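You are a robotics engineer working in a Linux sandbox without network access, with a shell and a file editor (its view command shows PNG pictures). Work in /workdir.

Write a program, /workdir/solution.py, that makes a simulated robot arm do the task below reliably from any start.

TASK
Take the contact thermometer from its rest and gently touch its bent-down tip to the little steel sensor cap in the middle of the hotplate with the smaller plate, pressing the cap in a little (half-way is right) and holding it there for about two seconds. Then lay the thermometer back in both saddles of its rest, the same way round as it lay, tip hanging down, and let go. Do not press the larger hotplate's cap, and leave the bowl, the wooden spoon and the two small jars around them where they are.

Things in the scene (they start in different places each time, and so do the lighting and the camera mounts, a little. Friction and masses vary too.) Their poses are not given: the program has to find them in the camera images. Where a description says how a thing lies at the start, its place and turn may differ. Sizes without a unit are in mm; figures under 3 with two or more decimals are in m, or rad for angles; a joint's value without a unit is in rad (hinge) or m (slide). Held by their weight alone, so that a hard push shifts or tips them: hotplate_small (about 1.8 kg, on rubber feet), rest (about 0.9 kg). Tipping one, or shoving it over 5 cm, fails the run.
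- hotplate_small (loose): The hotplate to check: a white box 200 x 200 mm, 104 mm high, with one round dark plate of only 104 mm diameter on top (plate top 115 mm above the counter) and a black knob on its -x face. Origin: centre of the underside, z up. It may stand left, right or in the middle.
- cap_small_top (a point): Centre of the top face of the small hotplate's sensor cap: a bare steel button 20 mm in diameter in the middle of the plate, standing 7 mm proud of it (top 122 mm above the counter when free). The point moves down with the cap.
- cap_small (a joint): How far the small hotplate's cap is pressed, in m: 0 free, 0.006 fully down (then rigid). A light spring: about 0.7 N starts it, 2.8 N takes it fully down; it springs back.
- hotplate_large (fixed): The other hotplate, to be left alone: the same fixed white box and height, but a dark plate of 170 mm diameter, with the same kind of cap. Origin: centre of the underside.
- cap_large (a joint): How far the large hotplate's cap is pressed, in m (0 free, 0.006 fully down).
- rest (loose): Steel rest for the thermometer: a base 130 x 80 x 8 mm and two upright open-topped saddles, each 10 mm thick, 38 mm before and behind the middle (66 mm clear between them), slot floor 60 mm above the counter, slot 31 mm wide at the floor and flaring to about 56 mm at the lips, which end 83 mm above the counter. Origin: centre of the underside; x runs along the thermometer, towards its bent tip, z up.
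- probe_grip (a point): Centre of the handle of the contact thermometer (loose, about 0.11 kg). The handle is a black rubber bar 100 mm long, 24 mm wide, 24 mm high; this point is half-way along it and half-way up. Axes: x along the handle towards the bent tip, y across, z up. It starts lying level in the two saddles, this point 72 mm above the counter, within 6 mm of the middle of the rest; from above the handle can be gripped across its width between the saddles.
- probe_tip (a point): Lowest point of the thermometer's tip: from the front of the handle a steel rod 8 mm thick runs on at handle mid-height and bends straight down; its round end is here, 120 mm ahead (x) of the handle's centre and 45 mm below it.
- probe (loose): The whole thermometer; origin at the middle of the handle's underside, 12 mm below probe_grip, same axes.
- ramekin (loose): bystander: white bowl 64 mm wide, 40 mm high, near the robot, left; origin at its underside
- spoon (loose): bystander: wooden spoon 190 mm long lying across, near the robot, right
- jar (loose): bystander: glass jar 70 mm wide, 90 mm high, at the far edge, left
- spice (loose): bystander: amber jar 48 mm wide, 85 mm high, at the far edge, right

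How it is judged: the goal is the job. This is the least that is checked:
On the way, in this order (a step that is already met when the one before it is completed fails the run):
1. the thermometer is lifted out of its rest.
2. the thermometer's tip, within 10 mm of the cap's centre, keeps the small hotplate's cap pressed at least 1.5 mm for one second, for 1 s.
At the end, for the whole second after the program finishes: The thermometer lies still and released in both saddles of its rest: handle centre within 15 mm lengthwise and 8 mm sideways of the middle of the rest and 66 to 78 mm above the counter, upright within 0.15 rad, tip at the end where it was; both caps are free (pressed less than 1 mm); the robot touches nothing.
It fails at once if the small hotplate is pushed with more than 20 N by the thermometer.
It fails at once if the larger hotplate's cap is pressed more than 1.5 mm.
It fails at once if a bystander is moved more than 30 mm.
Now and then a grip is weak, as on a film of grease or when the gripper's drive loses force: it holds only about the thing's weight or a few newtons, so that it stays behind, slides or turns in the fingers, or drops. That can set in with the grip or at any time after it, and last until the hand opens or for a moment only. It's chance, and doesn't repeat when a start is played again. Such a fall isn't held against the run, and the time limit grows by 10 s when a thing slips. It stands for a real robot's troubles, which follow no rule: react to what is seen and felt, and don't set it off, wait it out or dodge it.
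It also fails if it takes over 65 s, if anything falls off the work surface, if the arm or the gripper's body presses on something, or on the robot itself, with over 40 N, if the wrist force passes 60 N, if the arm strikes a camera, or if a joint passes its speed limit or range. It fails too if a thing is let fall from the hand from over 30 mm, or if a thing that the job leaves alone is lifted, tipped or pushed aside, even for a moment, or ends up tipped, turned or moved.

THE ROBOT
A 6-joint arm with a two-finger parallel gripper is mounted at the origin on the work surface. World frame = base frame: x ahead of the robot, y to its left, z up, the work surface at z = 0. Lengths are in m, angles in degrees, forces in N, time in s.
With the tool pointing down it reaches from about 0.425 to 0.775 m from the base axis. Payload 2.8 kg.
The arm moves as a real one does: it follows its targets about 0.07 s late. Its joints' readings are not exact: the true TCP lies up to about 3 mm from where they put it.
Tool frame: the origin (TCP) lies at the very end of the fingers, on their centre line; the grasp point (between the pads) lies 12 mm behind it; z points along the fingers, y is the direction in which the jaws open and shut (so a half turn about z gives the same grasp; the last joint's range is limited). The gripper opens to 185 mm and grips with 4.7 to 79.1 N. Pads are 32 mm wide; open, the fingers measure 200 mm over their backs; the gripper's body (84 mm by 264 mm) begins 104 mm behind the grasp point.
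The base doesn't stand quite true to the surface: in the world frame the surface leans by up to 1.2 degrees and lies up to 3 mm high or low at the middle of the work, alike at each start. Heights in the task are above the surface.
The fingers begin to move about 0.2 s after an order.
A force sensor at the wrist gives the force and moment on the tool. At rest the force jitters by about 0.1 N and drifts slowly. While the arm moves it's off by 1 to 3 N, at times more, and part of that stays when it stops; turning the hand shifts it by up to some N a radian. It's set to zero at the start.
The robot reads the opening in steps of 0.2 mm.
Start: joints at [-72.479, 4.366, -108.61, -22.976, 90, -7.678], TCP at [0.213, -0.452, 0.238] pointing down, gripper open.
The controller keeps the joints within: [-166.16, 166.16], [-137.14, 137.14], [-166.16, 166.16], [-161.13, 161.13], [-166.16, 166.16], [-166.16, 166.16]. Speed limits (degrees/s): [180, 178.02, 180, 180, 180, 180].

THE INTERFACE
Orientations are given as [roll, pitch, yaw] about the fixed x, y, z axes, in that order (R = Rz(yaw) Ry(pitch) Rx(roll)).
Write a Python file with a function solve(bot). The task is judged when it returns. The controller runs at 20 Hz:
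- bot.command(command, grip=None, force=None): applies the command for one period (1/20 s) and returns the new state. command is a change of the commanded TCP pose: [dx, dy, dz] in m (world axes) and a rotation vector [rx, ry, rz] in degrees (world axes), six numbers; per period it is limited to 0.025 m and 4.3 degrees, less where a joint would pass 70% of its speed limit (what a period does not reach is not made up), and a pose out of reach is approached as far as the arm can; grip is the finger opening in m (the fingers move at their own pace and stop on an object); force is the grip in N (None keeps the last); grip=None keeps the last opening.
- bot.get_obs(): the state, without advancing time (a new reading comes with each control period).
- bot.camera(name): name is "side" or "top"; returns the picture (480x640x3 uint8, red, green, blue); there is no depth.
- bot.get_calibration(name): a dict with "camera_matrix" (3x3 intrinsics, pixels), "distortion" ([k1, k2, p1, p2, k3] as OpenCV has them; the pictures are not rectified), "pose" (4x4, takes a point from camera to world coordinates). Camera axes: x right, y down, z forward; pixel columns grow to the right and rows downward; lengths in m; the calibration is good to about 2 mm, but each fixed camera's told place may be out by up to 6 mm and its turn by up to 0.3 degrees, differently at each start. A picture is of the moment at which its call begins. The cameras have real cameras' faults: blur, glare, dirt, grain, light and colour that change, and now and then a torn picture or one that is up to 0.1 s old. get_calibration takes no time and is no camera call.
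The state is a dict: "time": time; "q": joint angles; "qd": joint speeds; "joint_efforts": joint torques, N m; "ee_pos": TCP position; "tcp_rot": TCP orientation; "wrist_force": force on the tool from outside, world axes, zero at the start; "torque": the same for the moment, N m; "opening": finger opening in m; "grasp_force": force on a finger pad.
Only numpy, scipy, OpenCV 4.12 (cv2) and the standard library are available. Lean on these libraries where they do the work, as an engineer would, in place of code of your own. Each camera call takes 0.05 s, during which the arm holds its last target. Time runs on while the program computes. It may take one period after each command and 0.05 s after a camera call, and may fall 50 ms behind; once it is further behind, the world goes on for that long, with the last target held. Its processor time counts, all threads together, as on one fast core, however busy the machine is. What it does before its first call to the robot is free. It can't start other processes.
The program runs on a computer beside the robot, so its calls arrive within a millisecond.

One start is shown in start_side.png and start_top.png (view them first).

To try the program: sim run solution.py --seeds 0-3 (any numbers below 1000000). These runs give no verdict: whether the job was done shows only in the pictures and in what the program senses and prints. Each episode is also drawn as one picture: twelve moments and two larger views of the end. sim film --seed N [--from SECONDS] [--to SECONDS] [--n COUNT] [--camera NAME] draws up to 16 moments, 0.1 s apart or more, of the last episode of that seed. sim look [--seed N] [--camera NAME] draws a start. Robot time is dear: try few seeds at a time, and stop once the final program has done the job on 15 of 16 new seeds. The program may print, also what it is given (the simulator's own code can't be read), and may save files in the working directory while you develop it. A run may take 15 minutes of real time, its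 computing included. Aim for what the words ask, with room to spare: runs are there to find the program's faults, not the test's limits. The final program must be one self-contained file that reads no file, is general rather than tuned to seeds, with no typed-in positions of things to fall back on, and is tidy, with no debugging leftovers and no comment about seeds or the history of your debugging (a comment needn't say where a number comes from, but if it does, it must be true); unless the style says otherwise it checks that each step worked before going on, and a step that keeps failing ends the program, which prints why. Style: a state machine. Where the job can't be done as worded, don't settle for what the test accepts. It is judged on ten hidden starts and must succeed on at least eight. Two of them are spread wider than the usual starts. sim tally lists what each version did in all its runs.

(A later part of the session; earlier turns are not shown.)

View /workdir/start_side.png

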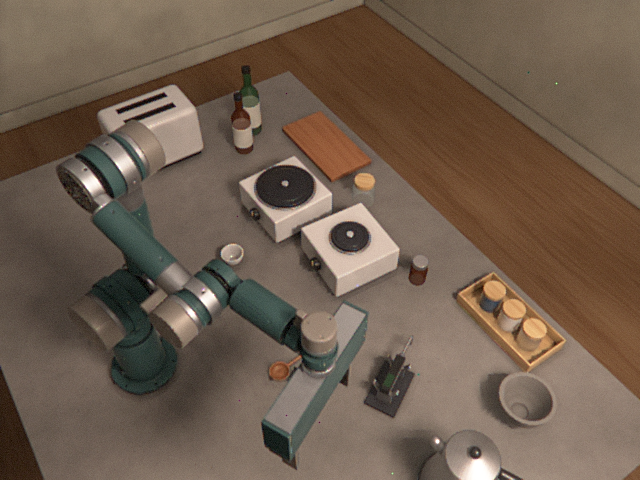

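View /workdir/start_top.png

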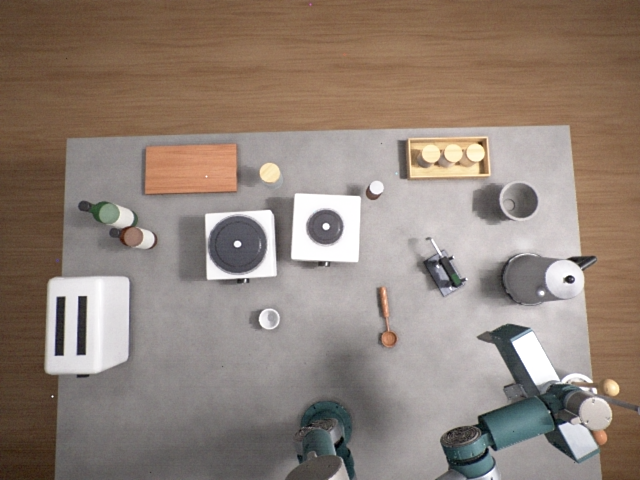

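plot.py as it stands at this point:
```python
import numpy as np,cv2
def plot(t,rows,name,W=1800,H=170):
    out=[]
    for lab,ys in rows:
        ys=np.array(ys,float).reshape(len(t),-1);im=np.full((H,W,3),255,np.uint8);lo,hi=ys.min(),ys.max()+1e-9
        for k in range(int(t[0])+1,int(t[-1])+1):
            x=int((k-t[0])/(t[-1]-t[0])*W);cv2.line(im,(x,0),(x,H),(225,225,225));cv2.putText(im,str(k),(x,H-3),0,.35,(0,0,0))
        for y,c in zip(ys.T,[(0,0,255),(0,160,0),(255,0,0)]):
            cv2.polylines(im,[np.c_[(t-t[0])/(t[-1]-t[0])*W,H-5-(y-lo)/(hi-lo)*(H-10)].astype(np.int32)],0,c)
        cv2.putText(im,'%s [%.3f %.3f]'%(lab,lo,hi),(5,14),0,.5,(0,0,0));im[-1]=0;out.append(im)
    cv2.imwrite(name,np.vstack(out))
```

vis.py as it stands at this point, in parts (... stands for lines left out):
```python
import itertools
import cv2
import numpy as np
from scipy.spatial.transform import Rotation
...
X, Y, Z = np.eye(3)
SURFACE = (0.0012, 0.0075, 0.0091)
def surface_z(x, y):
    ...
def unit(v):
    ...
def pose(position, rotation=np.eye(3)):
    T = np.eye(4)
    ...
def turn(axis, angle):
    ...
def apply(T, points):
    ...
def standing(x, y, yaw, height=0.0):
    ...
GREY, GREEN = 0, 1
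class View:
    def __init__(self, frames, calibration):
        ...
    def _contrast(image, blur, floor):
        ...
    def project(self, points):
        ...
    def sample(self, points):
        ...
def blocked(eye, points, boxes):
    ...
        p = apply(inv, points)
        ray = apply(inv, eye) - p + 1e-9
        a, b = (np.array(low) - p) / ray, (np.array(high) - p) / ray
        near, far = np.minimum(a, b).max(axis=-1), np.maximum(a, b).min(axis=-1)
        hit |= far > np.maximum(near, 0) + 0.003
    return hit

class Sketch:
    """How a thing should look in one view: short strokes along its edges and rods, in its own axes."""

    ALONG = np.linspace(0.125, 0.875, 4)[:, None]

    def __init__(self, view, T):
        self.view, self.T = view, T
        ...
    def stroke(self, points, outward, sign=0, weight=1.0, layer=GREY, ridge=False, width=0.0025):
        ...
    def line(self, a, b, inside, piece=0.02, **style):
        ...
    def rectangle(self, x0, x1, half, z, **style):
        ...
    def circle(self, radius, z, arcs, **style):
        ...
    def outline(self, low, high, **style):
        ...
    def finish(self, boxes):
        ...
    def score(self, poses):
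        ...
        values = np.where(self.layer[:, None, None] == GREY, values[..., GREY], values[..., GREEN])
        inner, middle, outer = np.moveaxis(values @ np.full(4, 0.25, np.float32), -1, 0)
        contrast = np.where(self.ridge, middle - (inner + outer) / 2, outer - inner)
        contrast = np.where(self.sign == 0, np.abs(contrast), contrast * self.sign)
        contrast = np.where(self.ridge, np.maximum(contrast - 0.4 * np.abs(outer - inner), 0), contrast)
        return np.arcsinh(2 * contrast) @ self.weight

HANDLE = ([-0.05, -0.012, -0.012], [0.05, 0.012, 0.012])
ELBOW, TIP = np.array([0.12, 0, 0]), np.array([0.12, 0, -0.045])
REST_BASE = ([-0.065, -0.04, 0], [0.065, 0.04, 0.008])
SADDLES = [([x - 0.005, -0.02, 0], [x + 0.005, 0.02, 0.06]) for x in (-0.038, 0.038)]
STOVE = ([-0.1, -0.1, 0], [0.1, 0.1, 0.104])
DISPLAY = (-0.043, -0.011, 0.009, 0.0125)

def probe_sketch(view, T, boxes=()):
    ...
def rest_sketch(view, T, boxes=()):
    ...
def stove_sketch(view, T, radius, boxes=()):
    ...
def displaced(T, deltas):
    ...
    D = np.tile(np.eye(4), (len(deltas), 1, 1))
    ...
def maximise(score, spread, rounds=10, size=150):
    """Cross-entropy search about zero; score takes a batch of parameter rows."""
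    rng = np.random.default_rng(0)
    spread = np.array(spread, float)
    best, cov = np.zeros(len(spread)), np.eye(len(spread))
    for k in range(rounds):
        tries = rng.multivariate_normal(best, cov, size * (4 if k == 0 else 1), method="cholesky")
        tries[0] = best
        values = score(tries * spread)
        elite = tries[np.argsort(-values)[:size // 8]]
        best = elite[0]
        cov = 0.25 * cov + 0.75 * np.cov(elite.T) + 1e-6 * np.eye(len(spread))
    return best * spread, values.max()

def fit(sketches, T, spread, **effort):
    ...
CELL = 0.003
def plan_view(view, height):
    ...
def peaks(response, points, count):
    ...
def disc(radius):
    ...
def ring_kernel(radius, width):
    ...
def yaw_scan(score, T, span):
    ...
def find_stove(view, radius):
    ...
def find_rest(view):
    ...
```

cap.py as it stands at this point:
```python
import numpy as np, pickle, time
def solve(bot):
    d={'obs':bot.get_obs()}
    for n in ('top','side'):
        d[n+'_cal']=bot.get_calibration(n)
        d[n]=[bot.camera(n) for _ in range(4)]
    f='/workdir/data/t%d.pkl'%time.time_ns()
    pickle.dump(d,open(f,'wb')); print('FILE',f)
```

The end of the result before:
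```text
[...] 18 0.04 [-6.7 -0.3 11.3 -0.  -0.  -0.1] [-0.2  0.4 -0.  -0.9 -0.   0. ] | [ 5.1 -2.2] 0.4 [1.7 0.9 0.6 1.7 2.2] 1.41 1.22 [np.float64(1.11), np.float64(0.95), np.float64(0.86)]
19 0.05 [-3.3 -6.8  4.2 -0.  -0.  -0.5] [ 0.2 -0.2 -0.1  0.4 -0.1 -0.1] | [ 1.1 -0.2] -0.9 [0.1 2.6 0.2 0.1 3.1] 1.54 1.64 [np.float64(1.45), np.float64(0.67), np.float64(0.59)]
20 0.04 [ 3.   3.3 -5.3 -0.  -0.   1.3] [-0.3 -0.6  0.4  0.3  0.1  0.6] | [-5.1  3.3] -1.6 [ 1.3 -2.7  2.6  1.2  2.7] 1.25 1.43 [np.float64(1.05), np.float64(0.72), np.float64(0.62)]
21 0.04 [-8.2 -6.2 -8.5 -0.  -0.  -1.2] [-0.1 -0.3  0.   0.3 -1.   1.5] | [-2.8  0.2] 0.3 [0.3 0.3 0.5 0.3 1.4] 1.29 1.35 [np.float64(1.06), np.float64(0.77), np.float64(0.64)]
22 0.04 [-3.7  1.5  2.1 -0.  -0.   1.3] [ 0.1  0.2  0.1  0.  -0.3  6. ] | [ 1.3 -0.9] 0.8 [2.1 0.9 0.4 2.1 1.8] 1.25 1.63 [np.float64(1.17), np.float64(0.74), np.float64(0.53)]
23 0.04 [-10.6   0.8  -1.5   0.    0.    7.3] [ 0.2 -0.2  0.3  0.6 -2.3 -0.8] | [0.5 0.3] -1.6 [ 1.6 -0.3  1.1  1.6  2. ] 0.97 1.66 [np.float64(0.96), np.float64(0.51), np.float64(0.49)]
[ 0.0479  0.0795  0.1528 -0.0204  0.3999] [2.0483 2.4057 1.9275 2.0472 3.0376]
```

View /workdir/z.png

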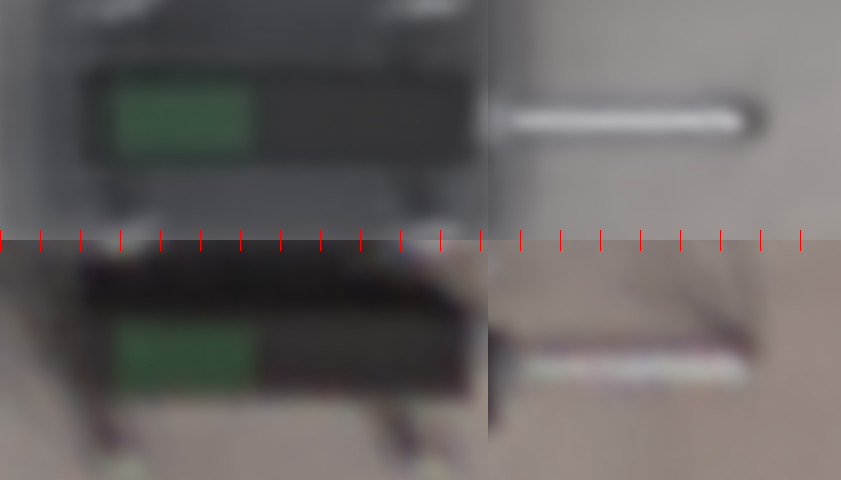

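```bash
cd /workdir; cat > solution.py <<'E'
"""Touch the thermometer's tip to the small hotplate's sensor cap, then lay it back in its rest.

Poses are 4x4 matrices in the world frame; lengths are in m and angles in rad. The "hand" frame has
its origin at the TCP, z up the fingers and y along the jaws, so that it matches the thermometer's
axes when that is held.
"""
import cv2
import numpy as np
from scipy.spatial.transform import Rotation

X, Y, Z = np.eye(3)
PERIOD = 0.05

# The counter in the base frame, measured by touch: height at (0.6, 0), slope along x, slope along y.
COUNTER = (0.0012, 0.0075, 0.0091)

# Shapes, each in its own axes; a box is (low corner, high corner).
HANDLE = ([-0.05, -0.012, -0.012], [0.05, 0.012, 0.012])
DISPLAY = (-0.0425, -0.0065, 0.009, 0.0125)  # green window on the handle: from x, to x, half width, z
ELBOW, TIP = np.array([0.12, 0, 0]), np.array([0.12, 0, -0.045])
REST_BASE = ([-0.065, -0.04, 0], [0.065, 0.04, 0.008])
SADDLES = [([x - 0.005, -0.02, 0], [x + 0.005, 0.02, 0.06]) for x in (-0.038, 0.038)]
SEAT_HEIGHT = 0.072
HOTPLATE = ([-0.1, -0.1, 0], [0.1, 0.1, 0.104])
SMALL_PLATE, LARGE_PLATE, CAP_RADIUS, CAP_HEIGHT = 0.052, 0.085, 0.010, 0.122
HAND_PARTS = [([-0.017, -0.022, 0], [0.017, 0.022, 0.116]),
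              ([-0.03, -0.135, 0.116], [0.03, 0.135, 0.2]),
              ([-0.035, -0.035, 0.2], [0.035, 0.035, 0.35])]
PAD_CENTRE = 0.012

GRIP_FORCE = 60.0
CAP_FORCE = 1.75  # the cap's spring at half of its travel
CARRY_HEIGHT = 0.19


# ---------------------------------------------------------------- geometry

def unit(v):
    return v / np.linalg.norm(v, axis=-1, keepdims=True)


def pose(position=(0, 0, 0), rotvec=(0, 0, 0)):
    T = np.eye(4)
    T[:3, :3], T[:3, 3] = Rotation.from_rotvec(rotvec).as_matrix(), position
    return T


def inverse(T):
    return np.linalg.inv(T)


def apply(T, points):
    return np.asarray(points) @ T[:3, :3].T + T[:3, 3]


def rotvec_of(T):
    return Rotation.from_matrix(T[:3, :3]).as_rotvec()


def yaw_of(T):
    return np.arctan2(-T[0, 1], T[1, 1])


def pitch_of(T):
    """Positive when the x axis dips."""
    return np.arctan2(-T[2, 0], T[2, 2])


def at_height(T, z):
    return pose((z - T[2, 3]) * Z) @ T


def counter_z(x, y):
    return COUNTER[0] + COUNTER[1] * (x - 0.6) + COUNTER[2] * y


def standing(x, y, yaw):
    """The pose of a thing standing on the counter."""
    return pose((x, y, counter_z(x, y)), (COUNTER[2], -COUNTER[1], 0)) @ pose(rotvec=yaw * Z)


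def displaced(T, deltas):
    """T moved in its own axes by each row (dx, dy, dz, rx, ry, rz)."""
    deltas = np.atleast_2d(deltas)
    D = np.tile(np.eye(4), (len(deltas), 1, 1))
    D[:, :3, :3], D[:, :3, 3] = Rotation.from_rotvec(deltas[:, 3:6]).as_matrix(), deltas[:, :3]
    return T @ D


def blocked(eye, points, boxes):
    """Which points are hidden from the eye by any of the boxes (pose, low, high)."""
    hit = np.zeros(points.shape[:-1], bool)
    for T, low, high in boxes:
        to_box = inverse(T)
        p = apply(to_box, points)
        ray = apply(to_box, eye) - p + 1e-9
        a, b = (low - p) / ray, (high - p) / ray
        hit |= np.maximum(a, b).min(axis=-1) > np.maximum(np.minimum(a, b).max(axis=-1), 0) + 0.003
    return hit


def arm_boxes(hand):
    """Rough boxes round the hand and the arm's links, good enough to tell what they hide."""
    upper, fore, link, offset, shoulder = 0.364, 0.278, 0.213, 0.067, 0.235
    wrist = apply(hand, 0.25 * Z)
    radius = np.sqrt(wrist[0] ** 2 + wrist[1] ** 2 - offset ** 2)
    base = pose(shoulder * Z, (np.arctan2(wrist[1], wrist[0]) - np.arctan2(offset, radius)) * Z)
    end = np.array([radius - link, 0, wrist[2] - shoulder])
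    span = np.linalg.norm(end)
    rise = np.arctan2(end[2], end[0]) + np.arccos(
        np.clip((upper ** 2 + span ** 2 - fore ** 2) / (2 * upper * span), -1, 1))
    elbow = upper * np.array([np.cos(rise), 0, np.sin(rise)])
    fall = np.arctan2(elbow[2] - end[2], end[0] - elbow[0])
    return [(hand, *part) for part in HAND_PARTS] + [
        (base @ pose(end), [0, offset - 0.04, -0.04], [link, offset + 0.04, 0.04]),
        (base @ pose(end), [-0.045, -0.09, -0.045], [0.045, 0.1, 0.045]),
        (base @ pose(elbow, fall * Y), [0, -0.045, -0.04], [fore, 0.04, 0.04]),
        (base @ pose(elbow), [-0.06, -0.05, -0.06], [0.06, 0.15, 0.06]),
        (base @ pose(rotvec=-rise * Y), [0, 0, -0.045], [upper, 0.11, 0.045])]


# ---------------------------------------------------------------- vision

GREY, GREEN = 0, 1


class View:
    """A few frames of one camera, reduced to two contrast layers that depend little on the light."""

    def __init__(self, frames, calibration):
        stack = np.array(frames)
        total = stack.sum(axis=0, dtype=np.float32) - stack.min(axis=0) - stack.max(axis=0)
        red, green, blue = cv2.split(total / (len(frames) - 2))
        self.layers = cv2.merge([self.contrast((red + green + blue) / 3, blur=0.5, floor=4.0),
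                                 self.contrast(green - (red + blue) / 2, blur=0.7, floor=3.0)])
        self.matrix, self.distortion = calibration["camera_matrix"], calibration["distortion"]
        self.pose = calibration["pose"]

    @staticmethod
    def contrast(image, blur, floor):
        detail = cv2.GaussianBlur(image, (0, 0), blur) - cv2.GaussianBlur(image, (0, 0), 8)
        return detail / (np.sqrt(cv2.GaussianBlur(detail ** 2, (0, 0), 8)) + floor)

    def project(self, points):
        """As cv2.projectPoints, but without its Jacobian, which is too slow for these batches."""
        c = (points - self.pose[:3, 3]).astype(np.float32) @ self.pose[:3, :3].astype(np.float32)
        x, y = c[..., 0] / c[..., 2], c[..., 1] / c[..., 2]
        k1, k2, p1, p2, k3 = map(float, self.distortion)
        (fx, _, cx), (_, fy, cy) = np.asarray(self.matrix)[:2].tolist()
        r2 = x * x + y * y
        radial = 1 + r2 * (k1 + r2 * (k2 + r2 * k3))
        return (fx * (x * radial + 2 * p1 * x * y + p2 * (r2 + 2 * x * x)) + cx,
                fy * (y * radial + 2 * p2 * x * y + p1 * (r2 + 2 * y * y)) + cy)

    def sample(self, points):
        u, v = (a.reshape(len(points), -1) for a in self.project(points))
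        return cv2.remap(self.layers, u, v, cv2.INTER_LINEAR).reshape(points.shape[:-1] + (2,))


E
python3 - <<'E'
s=open('/workdir/vis.py').read()
a=s.index("class Sketch:");b=s.index("HANDLE = (")
open('/workdir/solution.py','a').write(s[a:b].rstrip()+"\n")
E
cat >> solution.py <<'E'


def probe_sketch(view, T, boxes=()):
    s = Sketch(view, T)
    s.outline(*HANDLE, sign=1, weight=0.6)
    if s.eye[2] > 0.2:
        s.rectangle(*DISPLAY, sign=-1, layer=GREEN, piece=0.016, weight=1.5)
    rod = dict(inside=np.zeros(3), ridge=True, piece=0.015)
    s.line(0.056 * X, ELBOW - 0.002 * X, width=0.007, weight=1.5, **rod)
    s.line(0.056 * X, ELBOW - 0.002 * X, width=0.0035, sign=1, **rod)
    s.line(ELBOW - 0.004 * Z, TIP + 0.002 * Z, width=0.007, weight=2.5 * np.hypot(*unit(s.eye)[:2]), **rod)
    return s.finish([(T, *HANDLE), *boxes])


def rest_sketch(view, T, boxes=()):
    s = Sketch(view, T)
    s.outline(*REST_BASE)
    return s.finish([(T, *b) for b in SADDLES] + [(T @ pose(SEAT_HEIGHT * Z), *HANDLE), *boxes])


def hotplate_sketch(view, T, radius, boxes=()):
    s = Sketch(view, T)
    s.rectangle(-0.1, 0.1, 0.1, 0.104, piece=0.05, weight=0.7)
    s.circle(radius, 0.110, 16, sign=1)
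    s.circle(CAP_RADIUS, 0.1195, 6, sign=-1, weight=1.5)
    return s.finish(boxes)


def maximise(score, spread, rounds=10, size=120):
    """Cross-entropy search about zero; score takes a batch of parameter rows."""
    rng = np.random.default_rng(0)
    spread = np.array(spread, float)
    best, cov = np.zeros(len(spread)), np.eye(len(spread))
    for k in range(rounds):
        tries = rng.multivariate_normal(best, cov, size * (5 if k == 0 else 1), method="cholesky")
        tries[0] = best
        values = score(tries * spread) - 0.1 * np.sum(tries ** 2, axis=1)
        elite = tries[np.argsort(-values)[:size // 8]]
        best = elite[0]
        cov = 0.25 * cov + 0.75 * np.cov(elite.T) + 1e-6 * np.eye(len(spread))
    return best * spread


def quality(sketches, T):
    """Mean score of a stroke: about 1 or more for a true match, about 0.4 for clutter."""
    return sum(s.score(T[None])[0] for s in sketches) / max(sum(s.weight.sum() for s in sketches), 10.0)


def fit(sketches, T, spread, **effort):
    """The pose near T that suits the sketches best, and its quality."""
    delta = maximise(lambda d: sum(s.score(displaced(T, d)) for s in sketches), spread, **effort)
    T = displaced(T, delta)[0]
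    return T, quality(sketches, T)


def round_spots(view, layer, height, rings, count):
    """The places, at a height above the counter, that best match rings (radius, width, weight)."""
    cell = 0.003
    x, y = np.meshgrid(np.arange(0.25, 0.95, cell), np.arange(-0.7, 0.7, cell), indexing="ij")
    points = np.dstack([x, y, counter_z(x, y) + height])
    r = np.hypot(*np.mgrid[-35:36, -35:36]) * cell
    kernel = np.zeros_like(r)
    for radius, width, weight in rings:
        small, middle, large = (np.clip((radius + k * width - r) / cell + 0.5, 0, 1) for k in (-1, 0, 1))
        kernel += weight * ((large - middle) / np.sum(large - middle) - (middle - small) / np.sum(middle - small))
    response = cv2.filter2D(view.sample(points)[..., layer], -1, kernel)
    peak = response == cv2.dilate(response, np.ones((15, 15)))
    return points[peak][np.argsort(-response[peak])[:count]]


def find_hotplate(view, radius):
    turns = np.outer(np.linspace(-np.pi / 4, np.pi / 4, 31), [0, 0, 0, 0, 0, 1])
    found = []
    for x, y, _ in round_spots(view, GREY, 0.113, [(radius, 0.007, 1), (CAP_RADIUS, 0.007, -0.5)], 3):
        poses = displaced(standing(x, y, 0), turns)
        T = poses[hotplate_sketch(view, standing(x, y, 0), radius).score(poses).argmax()]
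        found.append(fit([hotplate_sketch(view, T, radius)], T, [0.002, 0.002, 0, 0, 0, 0.03], rounds=6, size=64))
    return max(found, key=lambda f: f[1])


def find_rest(view):
    """Look round each green spot for a rest with the thermometer in it."""
    seat, back = pose(SEAT_HEIGHT * Z), (DISPLAY[0] + DISPLAY[1]) / 2
    nudges = np.array([[dx, dy, 0, 0, 0, turn] for dx in (-0.005, 0, 0.005) for dy in (-0.003, 0, 0.003)
                       for turn in (-0.09, -0.03, 0.03, 0.09)])
    found = []
    for x, y, _ in round_spots(view, GREEN, 0.084, [(0.013, 0.012, -1)], 6):
        for yaw in np.linspace(-np.pi, np.pi, 24, endpoint=False):
            T = standing(x - back * np.cos(yaw), y - back * np.sin(yaw), yaw)
            poses = displaced(T, nudges)
            values = rest_sketch(view, T).score(poses) + probe_sketch(view, T @ seat).score(poses @ seat)
            found.append((poses[values.argmax()], values.max()))
    T = max(found, key=lambda f: f[1])[0]
    return fit([rest_sketch(view, T)], T, [0.003, 0.003, 0, 0, 0, 0.04])


# ---------------------------------------------------------------- robot

class Failure(Exception):
    """The job cannot go on."""


class Dropped(Exception):
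    """The thermometer is no longer between the fingers."""


class Arm:
    FLIP = pose(rotvec=np.pi * X)

    def __init__(self, bot):
        self.bot = bot
        self.obs = bot.get_obs()
        self.target = self.hand
        self.holding = False

    @property
    def hand(self):
        rotvec = Rotation.from_euler("xyz", self.obs["tcp_rot"], degrees=True).as_rotvec()
        return pose(self.obs["ee_pos"], rotvec) @ self.FLIP

    @property
    def force(self):
        return np.array(self.obs["wrist_force"])

    def step(self, target=None, **fingers):
        """One control period towards the target."""
        target = self.target if target is None else target
        turn = np.degrees(rotvec_of(target @ inverse(self.target)))
        self.obs = self.bot.command([*(target[:3, 3] - self.target[:3, 3]), *turn], **fingers)
        self.target = target
        if self.holding and self.obs["opening"] < 0.015:
            self.holding = False
            raise Dropped

    def shift(self, offset, **fingers):
        self.step(pose(offset) @ self.target, **fingers)

    def wait(self, seconds, **fingers):
        """Stand still; returns the mean wrist force."""
        forces = []
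        for _ in range(round(seconds / PERIOD)):
            self.step(**fingers)
            forces.append(self.force)
        return np.mean(forces, axis=0)

    def move(self, goal, speed=0.45, acceleration=1.2, **fingers):
        """A smooth move, on an arc round the base so as to stay within reach."""
        start = self.target
        a, b = (np.array([np.hypot(*T[:2, 3]), np.arctan2(T[1, 3], T[0, 3]), T[2, 3]]) for T in (start, goal))
        turn = rotvec_of(goal @ inverse(start))
        length = max(np.linalg.norm((b - a) * [1, max(a[0], b[0]), 1]), 0.4 * np.linalg.norm(turn))
        duration = max(np.pi / 2 * length / speed, np.pi * np.sqrt(length / 2 / acceleration), 0.2)
        for t in np.linspace(0, np.pi, int(duration / PERIOD) + 2)[1:]:
            s = (1 - np.cos(t)) / 2
            radius, bearing, z = a + s * (b - a)
            T = pose(rotvec=s * turn) @ start
            T[:3, 3] = radius * np.cos(bearing), radius * np.sin(bearing), z
            self.step(T, **fingers)


class Job:
    """The state machine: each state is a method that returns the next state."""

    def __init__(self, bot):
        self.bot, self.arm = bot, Arm(bot)
        self.cameras = {name: dict(bot.get_calibration(name)) for name in ("top", "side")}
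        self.small = self.large = self.rest = self.probe = None
        self.grip = None  # the thermometer's pose in the hand frame
        self.measured = False

    def run(self):
        state = self.survey
        while state:
            print(f"{self.arm.obs['time']:5.1f} s  {state.__name__}")
            state = state()

    # ---- looking

    def look(self, frames=4):
        shots = [[self.bot.camera(name) for name in self.cameras] for _ in range(frames)]
        self.arm.obs = self.bot.get_obs()
        return [View(f, calibration) for f, calibration in zip(zip(*shots), self.cameras.values())]

    def obstacles(self):
        return arm_boxes(self.arm.hand) + [(self.small, *HOTPLATE), (self.large, *HOTPLATE)]

    def survey(self):
        top, side = self.look(5)
        found = find_hotplate(top, SMALL_PLATE), find_hotplate(top, LARGE_PLATE), find_rest(top)
        (self.small, self.large, self.rest), qualities = zip(*found)
        print("  q", np.round(qualities, 2))
        self.align_cameras(top, side)
        seat = self.rest @ pose(SEAT_HEIGHT * Z)
        self.probe, q = fit([probe_sketch(v, seat, self.obstacles()) for v in (top, side)], seat,
                            [0.004, 0.0015, 0, 0, 0, 0.015])
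        print("  probe", q, apply(inverse(self.rest), self.probe[:3, 3]), self.rest[:3, 3], self.small[:3, 3])
        return self.grasp

    def align_cameras(self, top, side):
        """Make the cameras agree on where things stand; the top one gives way by a third."""
        hiding = self.obstacles()
        sketches = [hotplate_sketch(side, self.small, SMALL_PLATE, hiding),
                    hotplate_sketch(side, self.large, LARGE_PLATE, hiding), rest_sketch(side, self.rest, hiding)]
        centre = pose(np.mean([s.T[:3, 3] for s in sketches], axis=0))
        delta = maximise(lambda d: sum(s.score(displaced(centre, d) @ inverse(centre) @ s.T) for s in sketches),
                         [0.009, 0.009, 0.004, 0, 0, 0.004], rounds=14)
        sight = centre[:3, 3] - side.pose[:3, 3]
        share = pose((delta[:3] - sight * delta[2] / sight[2]) / 3)
        side.pose = share @ centre @ inverse(displaced(centre, delta)[0]) @ side.pose
        top.pose = share @ top.pose
        self.cameras["top"]["pose"], self.cameras["side"]["pose"] = top.pose, side.pose
        self.small, self.large, self.rest = share @ self.small, share @ self.large, share @ self.rest

    def shift_scene(self, offset):
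        """Move all that the cameras told by an offset that the hand has found."""
        T = pose(offset)
        self.small, self.large, self.rest = T @ self.small, T @ self.large, T @ self.rest
        for calibration in self.cameras.values():
            calibration["pose"] = T @ calibration["pose"]

    def see_grip(self):
        views, hand = self.look(), self.arm.hand
        expected = hand @ self.grip
        T, q = fit([probe_sketch(v, expected, self.obstacles()) for v in views], expected,
                   [0.004, 0.004, 0.002, 0, 0.015, 0])
        seen = inverse(hand) @ T
        print("  grip", round(q, 2), (seen[:3, 3] * 1e3).round(1), np.degrees(pitch_of(seen)).round(1),
              ((apply(seen, TIP) - apply(self.grip, TIP)) * 1e3).round(1))
        self.shift_scene(-seen[1, 3] * hand[:3, 1])
        seen[1, 3] = 0
        self.grip = seen

    # ---- states

    def grasp(self):
        arm = self.arm
        offset = apply(inverse(self.probe), self.rest[:3, 3])[0] + 0.005
        goal = self.probe @ pose((offset, 0, -PAD_CENTRE - 0.001))
        arm.move(at_height(goal, CARRY_HEIGHT), grip=0.06, force=10)
        arm.move(goal, speed=0.2)
        arm.wait(0.2, grip=0.046)
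        zero = arm.wait(0.2)
        across = goal[:3, 1]
        for opening in np.arange(0.046, 0.016, -0.001):
            push = (arm.force - zero) @ across
            arm.shift(across * 0.0007 * np.sign(push) * (abs(push) > 1.5), grip=opening)
        arm.wait(0.4, grip=0.0, force=GRIP_FORCE)
        print("  closed", arm.obs["opening"], arm.obs["grasp_force"], arm.force - zero, (arm.target - goal)[:3, 3] @ across)
        self.grip = inverse(arm.hand) @ self.probe
        self.shift_scene(-self.grip[1, 3] * across)
        self.grip = pose(self.grip[:3, 3] * [1, 0, 1])
        self.probe = arm.hand @ self.grip
        arm.holding = True
        return self.lift

    def lift(self):
        arm = self.arm
        arm.move(pose(0.035 * Z) @ arm.target, speed=0.1)
        arm.wait(0.3)
        self.see_grip()
        return self.aim

    def hand_for_tip(self, point, yaw):
        """The hand pose that puts the tip at a point, with the thermometer level."""
        return pose(point, yaw * Z) @ pose(-TIP) @ inverse(self.grip)

    def best_yaw(self, point):
        """The heading over the cap that is within reach and shows the rod best to both cameras."""
        rod = np.vstack([np.linspace(0.04 * X, ELBOW, 8), np.linspace(ELBOW, TIP, 6)])
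        bearing = np.arctan2(point[1], point[0])

        def merit(yaw):
            hand = self.hand_for_tip(point, yaw)
            seen = sum(np.mean(~blocked(c["pose"][:3, 3], apply(hand @ self.grip, rod), arm_boxes(hand)))
                       for c in self.cameras.values())
            return seen - 100 * max(0.44 - np.hypot(*hand[:2, 3]), 0) - 0.15 * abs(yaw - yaw_of(self.rest))
        return max(bearing + np.radians(np.arange(-100, 101, 10)), key=merit)

    def cap(self):
        return apply(self.small, CAP_HEIGHT * Z)

    def aim(self):
        arm = self.arm
        yaw = self.best_yaw(self.cap() + 0.015 * Z)
        goal = self.hand_for_tip(self.cap() + 0.015 * Z, yaw)
        arm.move(at_height(arm.target, CARRY_HEIGHT), speed=0.25)
        arm.move(at_height(goal, CARRY_HEIGHT))
        arm.move(goal, speed=0.1)
        for _ in range(2):
            arm.wait(0.3)
            self.see_grip()
            arm.move(self.hand_for_tip(self.cap() + 0.01 * Z, yaw), speed=0.05)
        return self.press

    def press(self):
        arm = self.arm
        arm.wait(0.3)
        zero = arm.wait(0.4)
        loads = [0, 0, 0]
        while np.mean(loads[-3:]) < CAP_FORCE - 0.15 and loads[-1] < 3 and len(loads) < 100:
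            arm.shift(-0.00025 * Z)
            loads.append((arm.force - zero)[2])
        print("  press", np.round(loads, 1).tolist(), (apply(arm.hand @ self.grip, TIP) - self.cap()) * 1e3)
        print("  hold", arm.wait(1.0) - zero, arm.wait(1.0) - zero)
        self.look()
        arm.move(at_height(arm.target, CARRY_HEIGHT), speed=0.1)
        return self.lay

    def lay(self):
        arm = self.arm
        along = apply(inverse(self.rest), self.probe[:3, 3])[0]

        def hand_at(height):
            return self.rest @ pose((along, 0, SEAT_HEIGHT + height)) @ inverse(self.grip)
        arm.move(at_height(hand_at(0), CARRY_HEIGHT))
        arm.move(hand_at(0.035), speed=0.2)
        arm.wait(0.3)
        self.see_grip()
        arm.move(hand_at(0.006), speed=0.06)
        zero = arm.wait(0.3)
        for _ in range(40):
            arm.shift(-0.0004 * Z)
            if (arm.force - zero)[2] > 1.0:
                break
        print("  laid", arm.wait(0.2) - zero, apply(inverse(self.rest), (arm.hand @ self.grip)[:3, 3]))
        arm.holding = False
        arm.wait(0.6, grip=0.06)
        arm.move(at_height(arm.target, 0.24), speed=0.25)
        return self.verify

    def verify(self):
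        arm = self.arm
        bearing = np.arctan2(self.rest[1, 3], self.rest[0, 3])
        bearing += 0.6
        arm.move(pose((0.45 * np.cos(bearing), 0.45 * np.sin(bearing), 0.3), bearing * Z))
        views = self.look()
        seat = self.rest @ pose(SEAT_HEIGHT * Z)
        T, q = fit([probe_sketch(v, seat, self.obstacles()) for v in views], seat, [0.005, 0.002, 0.002, 0, 0.02, 0.02])
        print("  end", q, apply(inverse(self.rest), T[:3, 3]), rotvec_of(inverse(seat) @ T))


def solve(bot):
    cv2.setNumThreads(1)
    Job(bot).run()
E
cat > harness.txt <<'E'

# ---- development harness
import pickle as _pk, time as _tm, traceback as _tb
_solve=solve;_rec={'log':[],'views':[],'fits':[],'marks':[]}
_View=View.__init__
def _vi(self,frames,cal):
    _View(self,frames,cal);self.idx=len(_rec['views']);_rec['views'].append((frames,dict(cal),_rec['log'][-1] if _rec['log'] else None))
View.__init__=_vi
_fit=fit
def fit(sk,T,spread,**e):
    r=_fit(sk,T,spread,**e)
    _rec['fits'].append(([(s.view.idx,s.view.pose.copy(),s.points[:,1]) for s in sk],T,r));return r
class _Bot:
    def __init__(s,b):s.b=b
    def __getattr__(s,n):return getattr(s.b,n)
    def command(s,c,**k):
        k=_tamper(s,c,k);o=s.b.command(c,**k);_rec['log'].append(o);return o
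def _tamper(s,c,k):return k
def solve(bot):
    np.set_printoptions(precision=4,suppress=True,linewidth=200)
    try:_solve(_Bot(bot))
    except Exception as e:
        if type(e).__name__ not in('Dropped',):_tb.print_exc(file=__import__('sys').stdout)
        print('EXC',repr(e))
    finally:
        f='/workdir/data/t%d.pkl'%_tm.time_ns();_pk.dump(_rec,open(f,'wb'));print('FILE',f)
E
cat > go.sh <<'E'
cd /workdir; cat solution.py harness.txt $2 > dev.py; sim run dev.py --seeds $1 > o.txt; awk '/^seed/{s=$2; sub(":","",s)} /FILE/{print "mv",$2,"data/r" s ".pkl"}' o.txt | sh; grep -v FILE o.txt
E
cat > show.py <<'E'
import sys,pickle,numpy as np,cv2
from plot import plot
from solution import *
def crops(r,first=7,out=320):
    L=[]
    for sk,T0,(T,q) in r['fits'][first:]:
        for idx,ps,P in sk:
            fr,cal,o=r['views'][idx];v=View(fr,cal);v.pose=ps;size=100
            u,w=v.project(apply(T,[[.05,0,0]]));u,w=float(u[0]),float(w[0])
            c=cv2.getRectSubPix(np.mean(fr,0).astype(np.float32),(size,size),(u,w));c=255*(c/c.max())**.7
            c=np.ascontiguousarray(cv2.resize(c,(out,out),interpolation=2).clip(0,255).astype(np.uint8)[...,::-1])
            if len(P):
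              for x,y in zip(*v.project(apply(T,P[:,1::2].reshape(-1,3)))):
                x,y=int((x-u+size/2)*out/size),int((y-w+size/2)*out/size)
                if 0<x<out and 0<y<out:c[y-1:y+1,x-1:x+1]=(0,0,255)
            cv2.putText(c,'t%.1f q%.2f'%(o['time'] if o else 0,q),(3,14),0,.5,(0,255,255));L.append(c)
    return L
def mont(L,name,n=6):
    L=L+[L[0]*0]*(-len(L)%n);cv2.imwrite(name,np.vstack([np.hstack(L[i:i+n]) for i in range(0,len(L),n)]))
if __name__=='__main__':
    L=[]
    for s in sys.argv[1:]:
        r=pickle.load(open(f'data/r{s}.pkl','rb'));l=crops(r);L+=l+[l[0]*0]*(-len(l)%6)
    mont(L,'m.png');log=r['log'];g=lambda k:np.array([o[k] for o in log])
    plot(g('time'),[('z',g('ee_pos')[:,2]),('F',g('wrist_force').clip(-6,6)),('M',g('torque').clip(-.3,.3)),('open',g('opening').clip(0,.06)),('gf',g('grasp_force'))],'z.png')
E
bash go.sh 1-2; python3 show.py 1 2
```

View /workdir/m.png

View /workdir/z.png

```text
seed 1: ran (28.46 s, 1.01 s of it while the program computed)
  peaks (forces smoothed over 0.04 s; joint_speed as a share of its limit): {'wrist_N': 9.21, 'joint_speed': 0.39}
  printed:
      0.0 s  survey
      q [1.65 1.7  1.54]
      probe 1.1729997050357586 [ 0.0045 -0.0009  0.072 ] [0.4923 0.1029 0.0014] [0.4927 0.3422 0.0036]
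      0.5 s  grasp
      closed 0.023749 59.91872191429138 [ 0.1651 -0.0506 -1.3253] -0.0013999999999999865
      6.9 s  lift
      grip 1.31 [ 1.   4.3 13.3] 0.3 [1.6 4.3 0.6]
      8.2 s  aim
      grip 1.11 [-0.7 -5.5 13.5] -0.0 [-1.5 -5.5  0.9]
      grip 1.12 [-1.1  0.5 12.4] -0.4 [-0.1  0.5 -0.1]
     12.3 s  press
      press [0.0, 0.0, 0.0, 0.0, 0.1, -0.2, -0.2, -0.1, -0.1, -0.0, -0.3, 0.3, -0.2, -0.0, -0.1, -0.1, -0.5, -0.5, -0.8, -0.3, -0.5, -0.2, -0.5, -0.2, -0.2, -0.0, -0.1, -0.2, -0.1, -0.1, -0.4, -0.4, -0.3, -0.3, -0.3, -0.4, -0.2, -0.4, -0.1, -0.2, 0.2, 0.5, 0.4, 0.5, 0.8, 0.7, 0.6, 0.6, 0.7, 0.9, 1.1, 1.1, 1.1, 1.2, 1.1, 1.4, 1.4, 1.2, 1.4, 1.6, 1.6, 1.9] [ 0.3063 -0.4503 -3.2926]
      hold [-0.3743 -0.0055  2.0456] [-0.4316  0.0144  2.0571]
     19.0 s  lay
      grip 1.35 [ 3.4  4.  13.2] -0.1 [4.3 4.  0.1]
      laid [-5.1013 -0.3623  9.0569] [ 0.0034 -0.0005  0.073 ]
     25.5 s  verify
      end 1.1840054459760558 [ 0.0013 -0.0009  0.072 ] [0.     0.039  0.0159]
seed 2: ran (28.62 s, 1.07 s of it while the program computed)
  peaks (forces smoothed over 0.04 s; joint_speed as a share of its limit): {'wrist_N': 9.72, 'joint_speed': 0.56}
  printed:
      0.0 s  survey
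      q [1.57 1.79 1.46]
      probe 0.8743320051290994 [-0.0037 -0.0009  0.072 ] [ 0.4957 -0.3027 -0.0024] [ 0.464  -0.0895 -0.0007]
      0.5 s  grasp
      closed 0.023749 59.85892295837402 [-0.0601  0.0913 -0.9587] -0.0028000000000000915
      5.8 s  lift
      grip 1.09 [-7.7  4.6 12.8] 1.0 [ 0.4  4.6 -1.5]
      7.0 s  aim
      grip 1.04 [-10.7   1.6  15.3] 0.7 [-2.8  1.6  3.2]
      grip 0.78 [-9.1 -0.3 13.6] 2.0 [ 0.6 -0.3 -4.5]
     11.5 s  press
      press [0.0, 0.0, 0.0, -0.3, 0.0, 0.1, -0.1, -0.2, -0.1, -0.3, 0.3, 0.2, 0.1, 0.3, 0.4, -0.0, 0.1, 0.1, -0.1, -0.1, 0.1, -0.1, -0.1, 0.2, 0.0, 0.1, 0.0, 0.1, 0.1, -0.1, 0.0, -0.0, -0.2, -0.2, -0.1, -0.1, -0.2, -0.1, -0.2, -0.1, 0.2, 0.1, -0.1, -0.3, -0.3, 0.0, 0.2, 0.1, -0.1, 0.1, 0.1, 0.0, 0.1, -0.0, -0.2, -0.1, 0.1, 0.6, 0.8, 0.7, 0.9, 0.8, 1.0, 1.2, 1.2, 1.4, 1.6, 1.8, 1.6] [ 0.2419 -0.648  -5.0521]
      hold [-0.1437  0.5237  1.736 ] [-0.0775  0.5014  1.7155]
     18.6 s  lay
      grip 1.28 [-8.7 -0.6 11.6] 1.9 [ 0.5 -0.6 -1.8]
      laid [-4.4539  3.4062  9.2748] [-0.0021 -0.0003  0.0723]
     25.4 s  verify
      end 0.9920784399813424 [-0.0023 -0.0018  0.074 ] [-0.      0.0347  0.012 ]
seed 1 drawn, picture: /workdir/pics/film_27_1.png
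seed 2 drawn, picture: /workdir/pics/film_27_2.png
2 run
```

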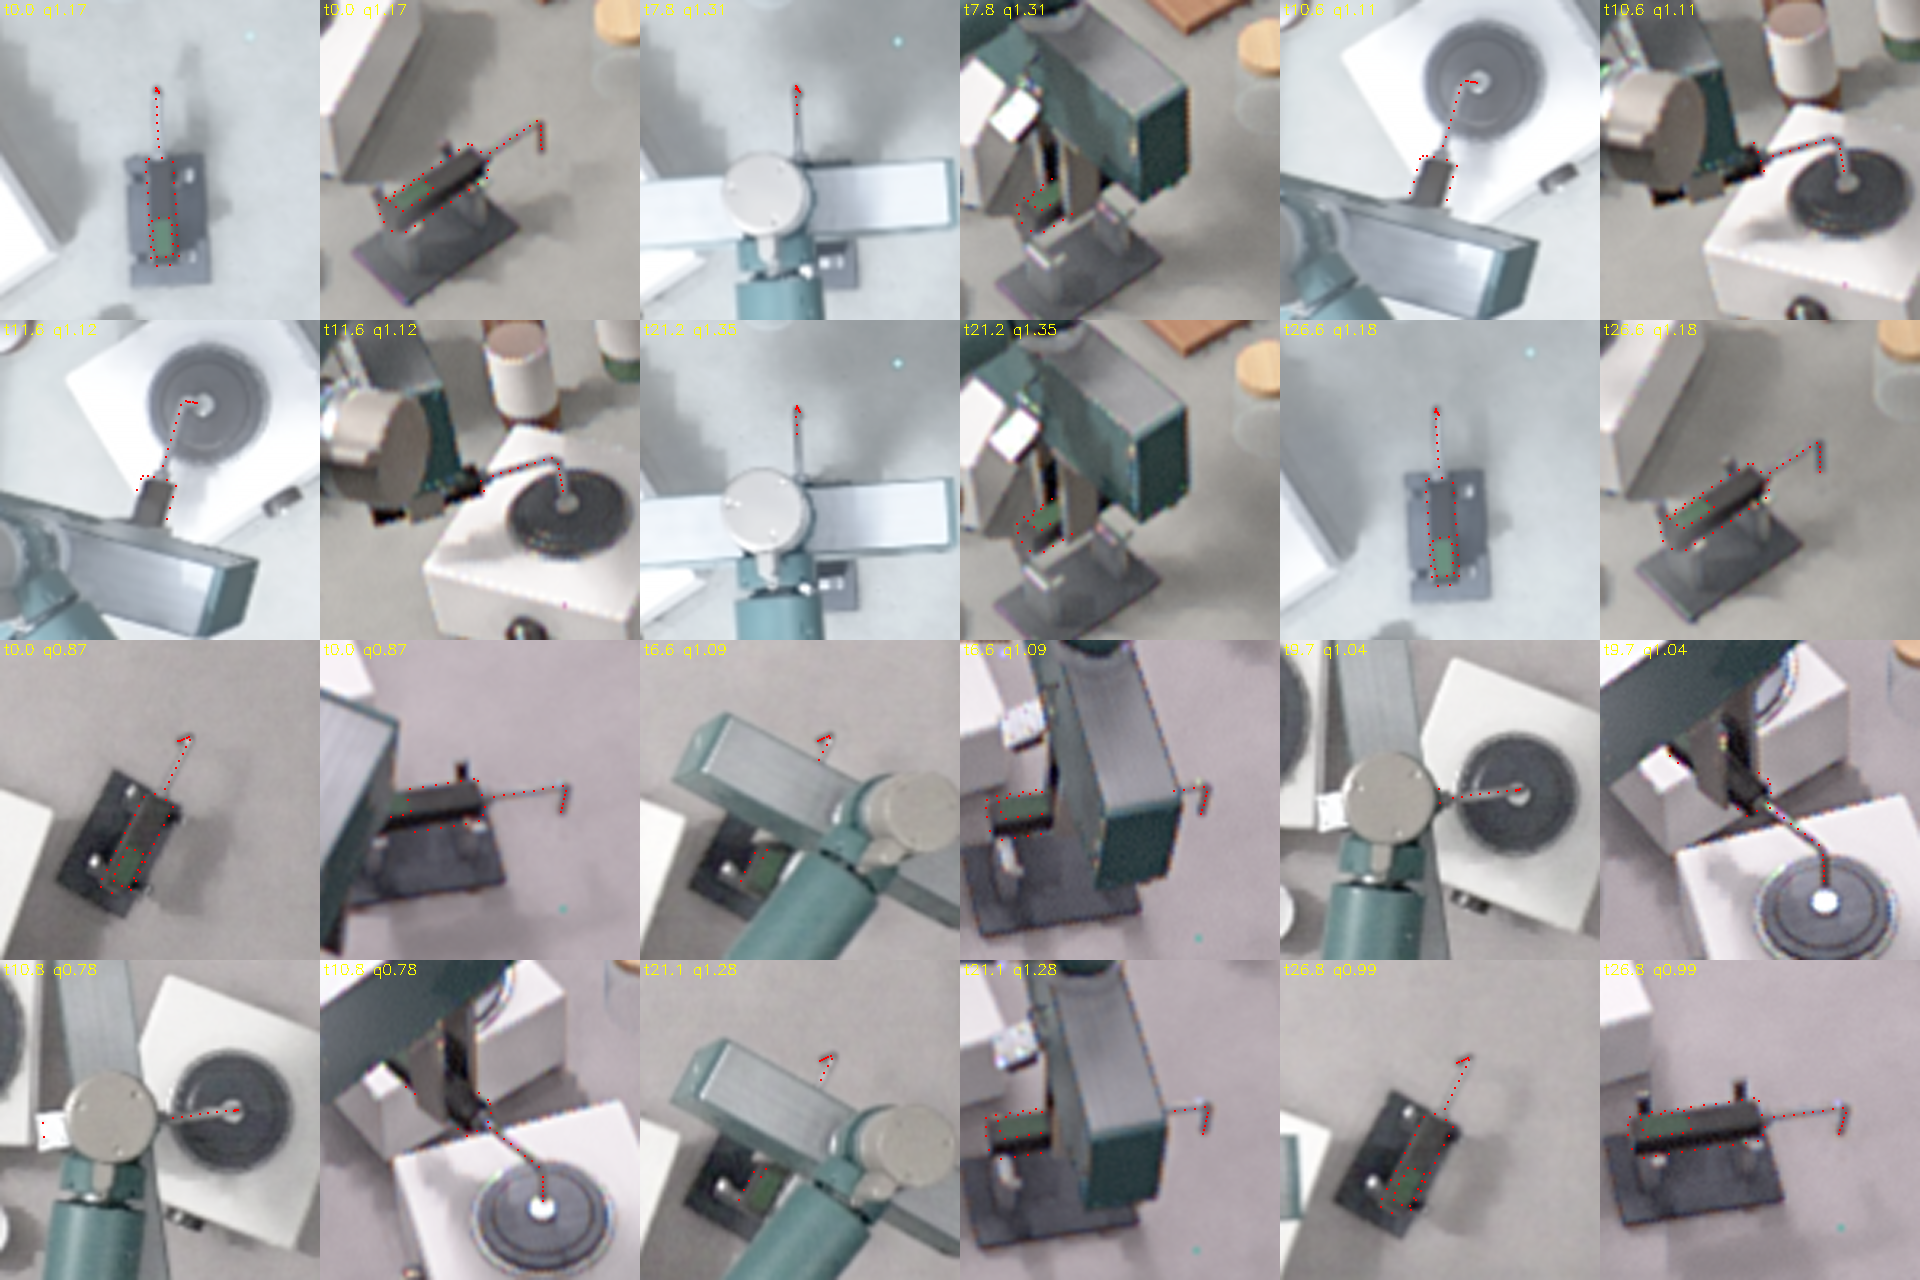

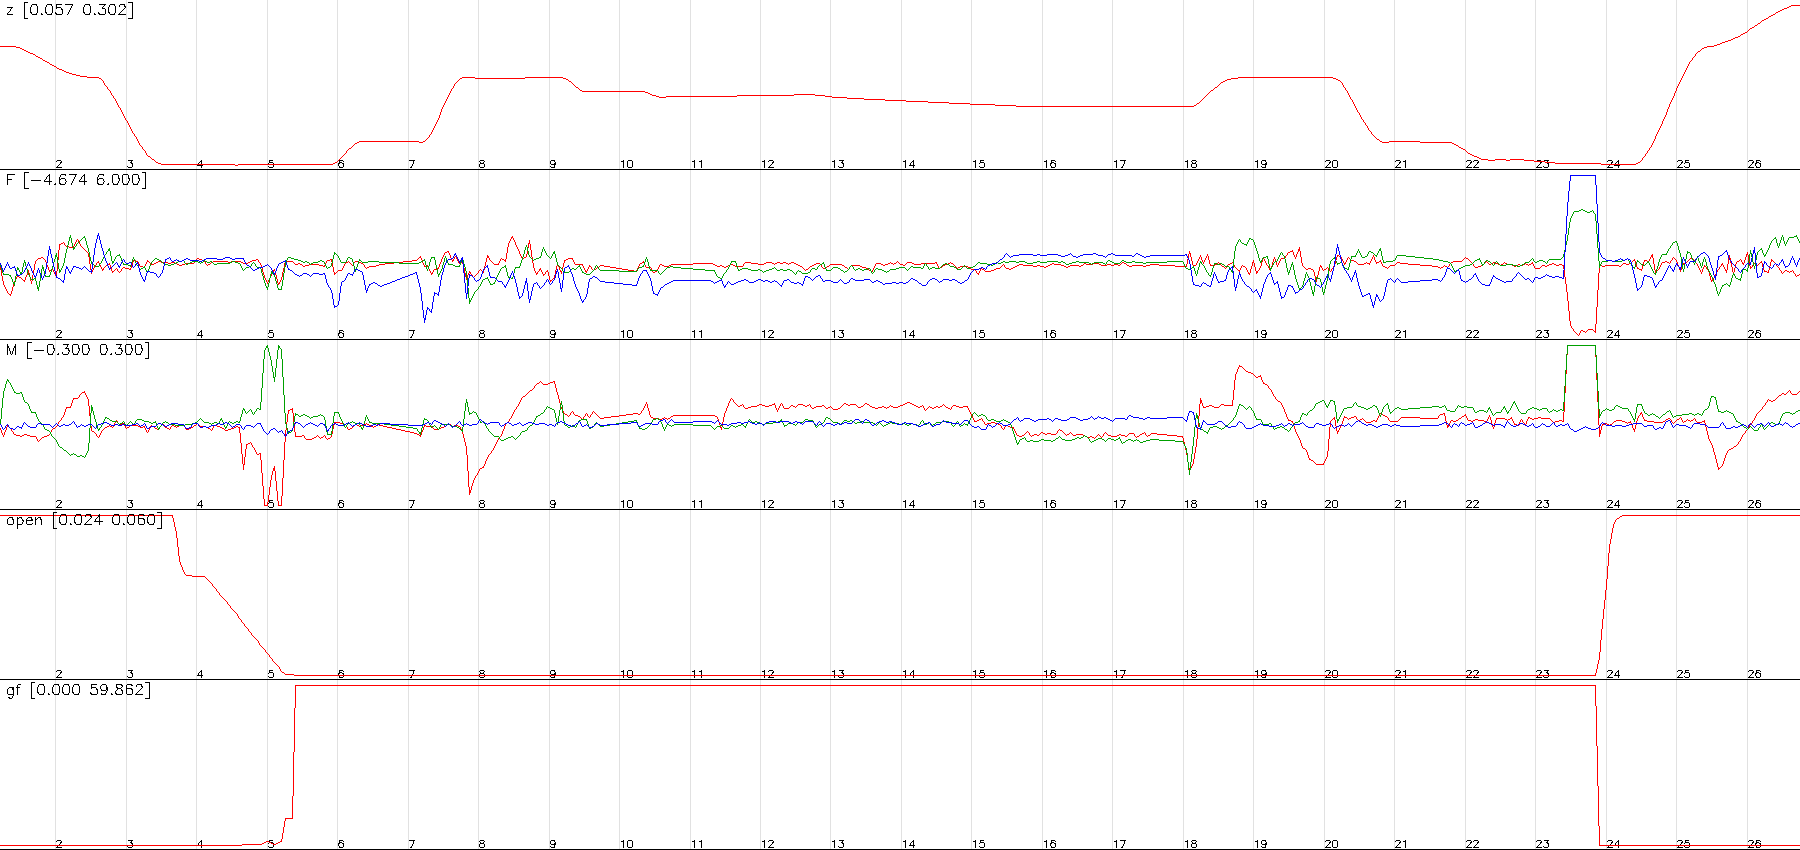

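```bash
cd /workdir; python3 -c "
import pickle,numpy as np
np.set_printoptions(precision=3,suppress=True,linewidth=150)
from scipy.spatial.transform import Rotation as R
for s,ts in((1,np.arange(4.2,8.4,.2)),(2,np.arange(3.4,7.4,.2))):
  log=pickle.load(open(f'data/r{s}.pkl','rb'))['log']
  for t in ts:
    L=[o for o in log if t<=o['time']<t+.2]
    if not L: continue
    r=R.from_euler('z',-L[0]['tcp_rot'][2],degrees=True)
    print('%.1f'%t,L[0]['ee_pos'][2].round(4),round(L[0]['opening'],3),r.apply(np.mean([o['wrist_force'] for o in L],0)),r.apply(np.mean([o['torque'] for o in L],0)))
"
```

View /workdir/pics/film_27_1.png

```text
4.2 0.1148 0.06 [ 1.288  1.528 -0.161] [0.015 0.004 0.032]
4.4 0.0799 0.06 [ 0.8    1.963 -0.338] [ 0.018 -0.009  0.033]
4.6 0.061 0.06 [ 0.97   1.68  -0.177] [ 0.007 -0.015  0.035]
4.8 0.0602 0.06 [0.71  1.991 0.138] [ 0.015 -0.008  0.033]
5.0 0.0602 0.046 [0.743 1.945 0.135] [ 0.014 -0.006  0.031]
5.2 0.0605 0.046 [0.721 2.083 0.161] [ 0.018 -0.004  0.04 ]
5.4 0.061 0.044 [0.76  1.928 0.176] [ 0.01  -0.006  0.031]
5.6 0.0611 0.039 [0.626 1.997 0.212] [ 0.007 -0.006  0.028]
5.8 0.0611 0.036 [0.642 1.796 0.15 ] [-0.032 -0.009  0.037]
6.0 0.0611 0.032 [0.704 1.097 0.08 ] [-0.189 -0.021  0.026]
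6.2 0.0611 0.027 [0.436 0.645 0.241] [-0.331  0.033  0.018]
6.4 0.0611 0.024 [0.47  2.265 0.068] [0.114 0.062 0.031]
6.6 0.0611 0.024 [ 0.744  2.03  -0.783] [0.026 0.021 0.032]
6.8 0.0613 0.024 [ 0.832  2.109 -1.39 ] [0.007 0.025 0.043]
7.0 0.062 0.024 [ 0.523  2.142 -2.344] [0.009 0.04  0.041]
7.2 0.0726 0.024 [ 0.34   1.67  -1.208] [0.008 0.013 0.04 ]
7.4 0.0926 0.024 [ 0.621  1.703 -0.518] [0.015 0.017 0.036]
7.6 0.0968 0.024 [ 0.692  1.885 -1.265] [0.01  0.024 0.045]
8.2 0.0962 0.024 [ 0.61   1.757 -2.208] [0.008 0.004 0.033]
3.4 0.062 0.06 [ 0.023  0.311 -0.394] [-0.009 -0.001 -0.002]
3.6 0.0576 0.06 [0.026 0.134 0.346] [-0.007 -0.003  0.004]
3.8 0.0572 0.047 [-0.01   0.22   0.331] [-0.008 -0.002 -0.004]
4.0 0.057 0.046 [0.108 0.288 0.333] [-0.011  0.011 -0.005]
4.2 0.057 0.045 [0.125 0.198 0.379] [-0.014  0.005  0.   ]
4.4 0.0569 0.041 [0.113 0.242 0.458] [-0.015 -0.002  0.001]
4.6 0.0569 0.036 [ 0.197 -0.037  0.188] [-0.09   0.003 -0.004]
4.8 0.0573 0.033 [ 0.147 -0.293 -0.239] [-0.194  0.022 -0.006]
5.0 0.0575 0.029 [-0.274 -1.384 -0.21 ] [-0.413  0.107 -0.024]
5.2 0.0575 0.024 [ 0.019 -0.155 -0.07 ] [-0.119  0.005 -0.026]
5.4 0.0574 0.024 [-0.124  0.203 -0.636] [-0.058  0.013  0.002]
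5.6 0.0575 0.024 [-0.049  0.16  -0.622] [-0.058  0.006  0.002]
5.8 0.0574 0.024 [-0.088  0.155 -1.603] [-0.029 -0.013 -0.005]
6.0 0.0633 0.024 [-0.248  0.249 -1.33 ] [-0.007  0.012  0.002]
6.2 0.0857 0.024 [ 0.055  0.133 -0.464] [-0.005 -0.     0.002]
6.4 0.0936 0.024 [-0.194  0.134 -1.401] [-0.008  0.013 -0.003]
6.6 0.0935 0.024 [-0.071  0.152 -1.427] [-0.003  0.003  0.005]
7.0 0.0925 0.024 [ 0.311  0.322 -1.066] [-0.023 -0.04  -0.001]
7.2 0.0927 0.024 [-0.346  0.082 -2.919] [-0.011  0.003  0.007]
```

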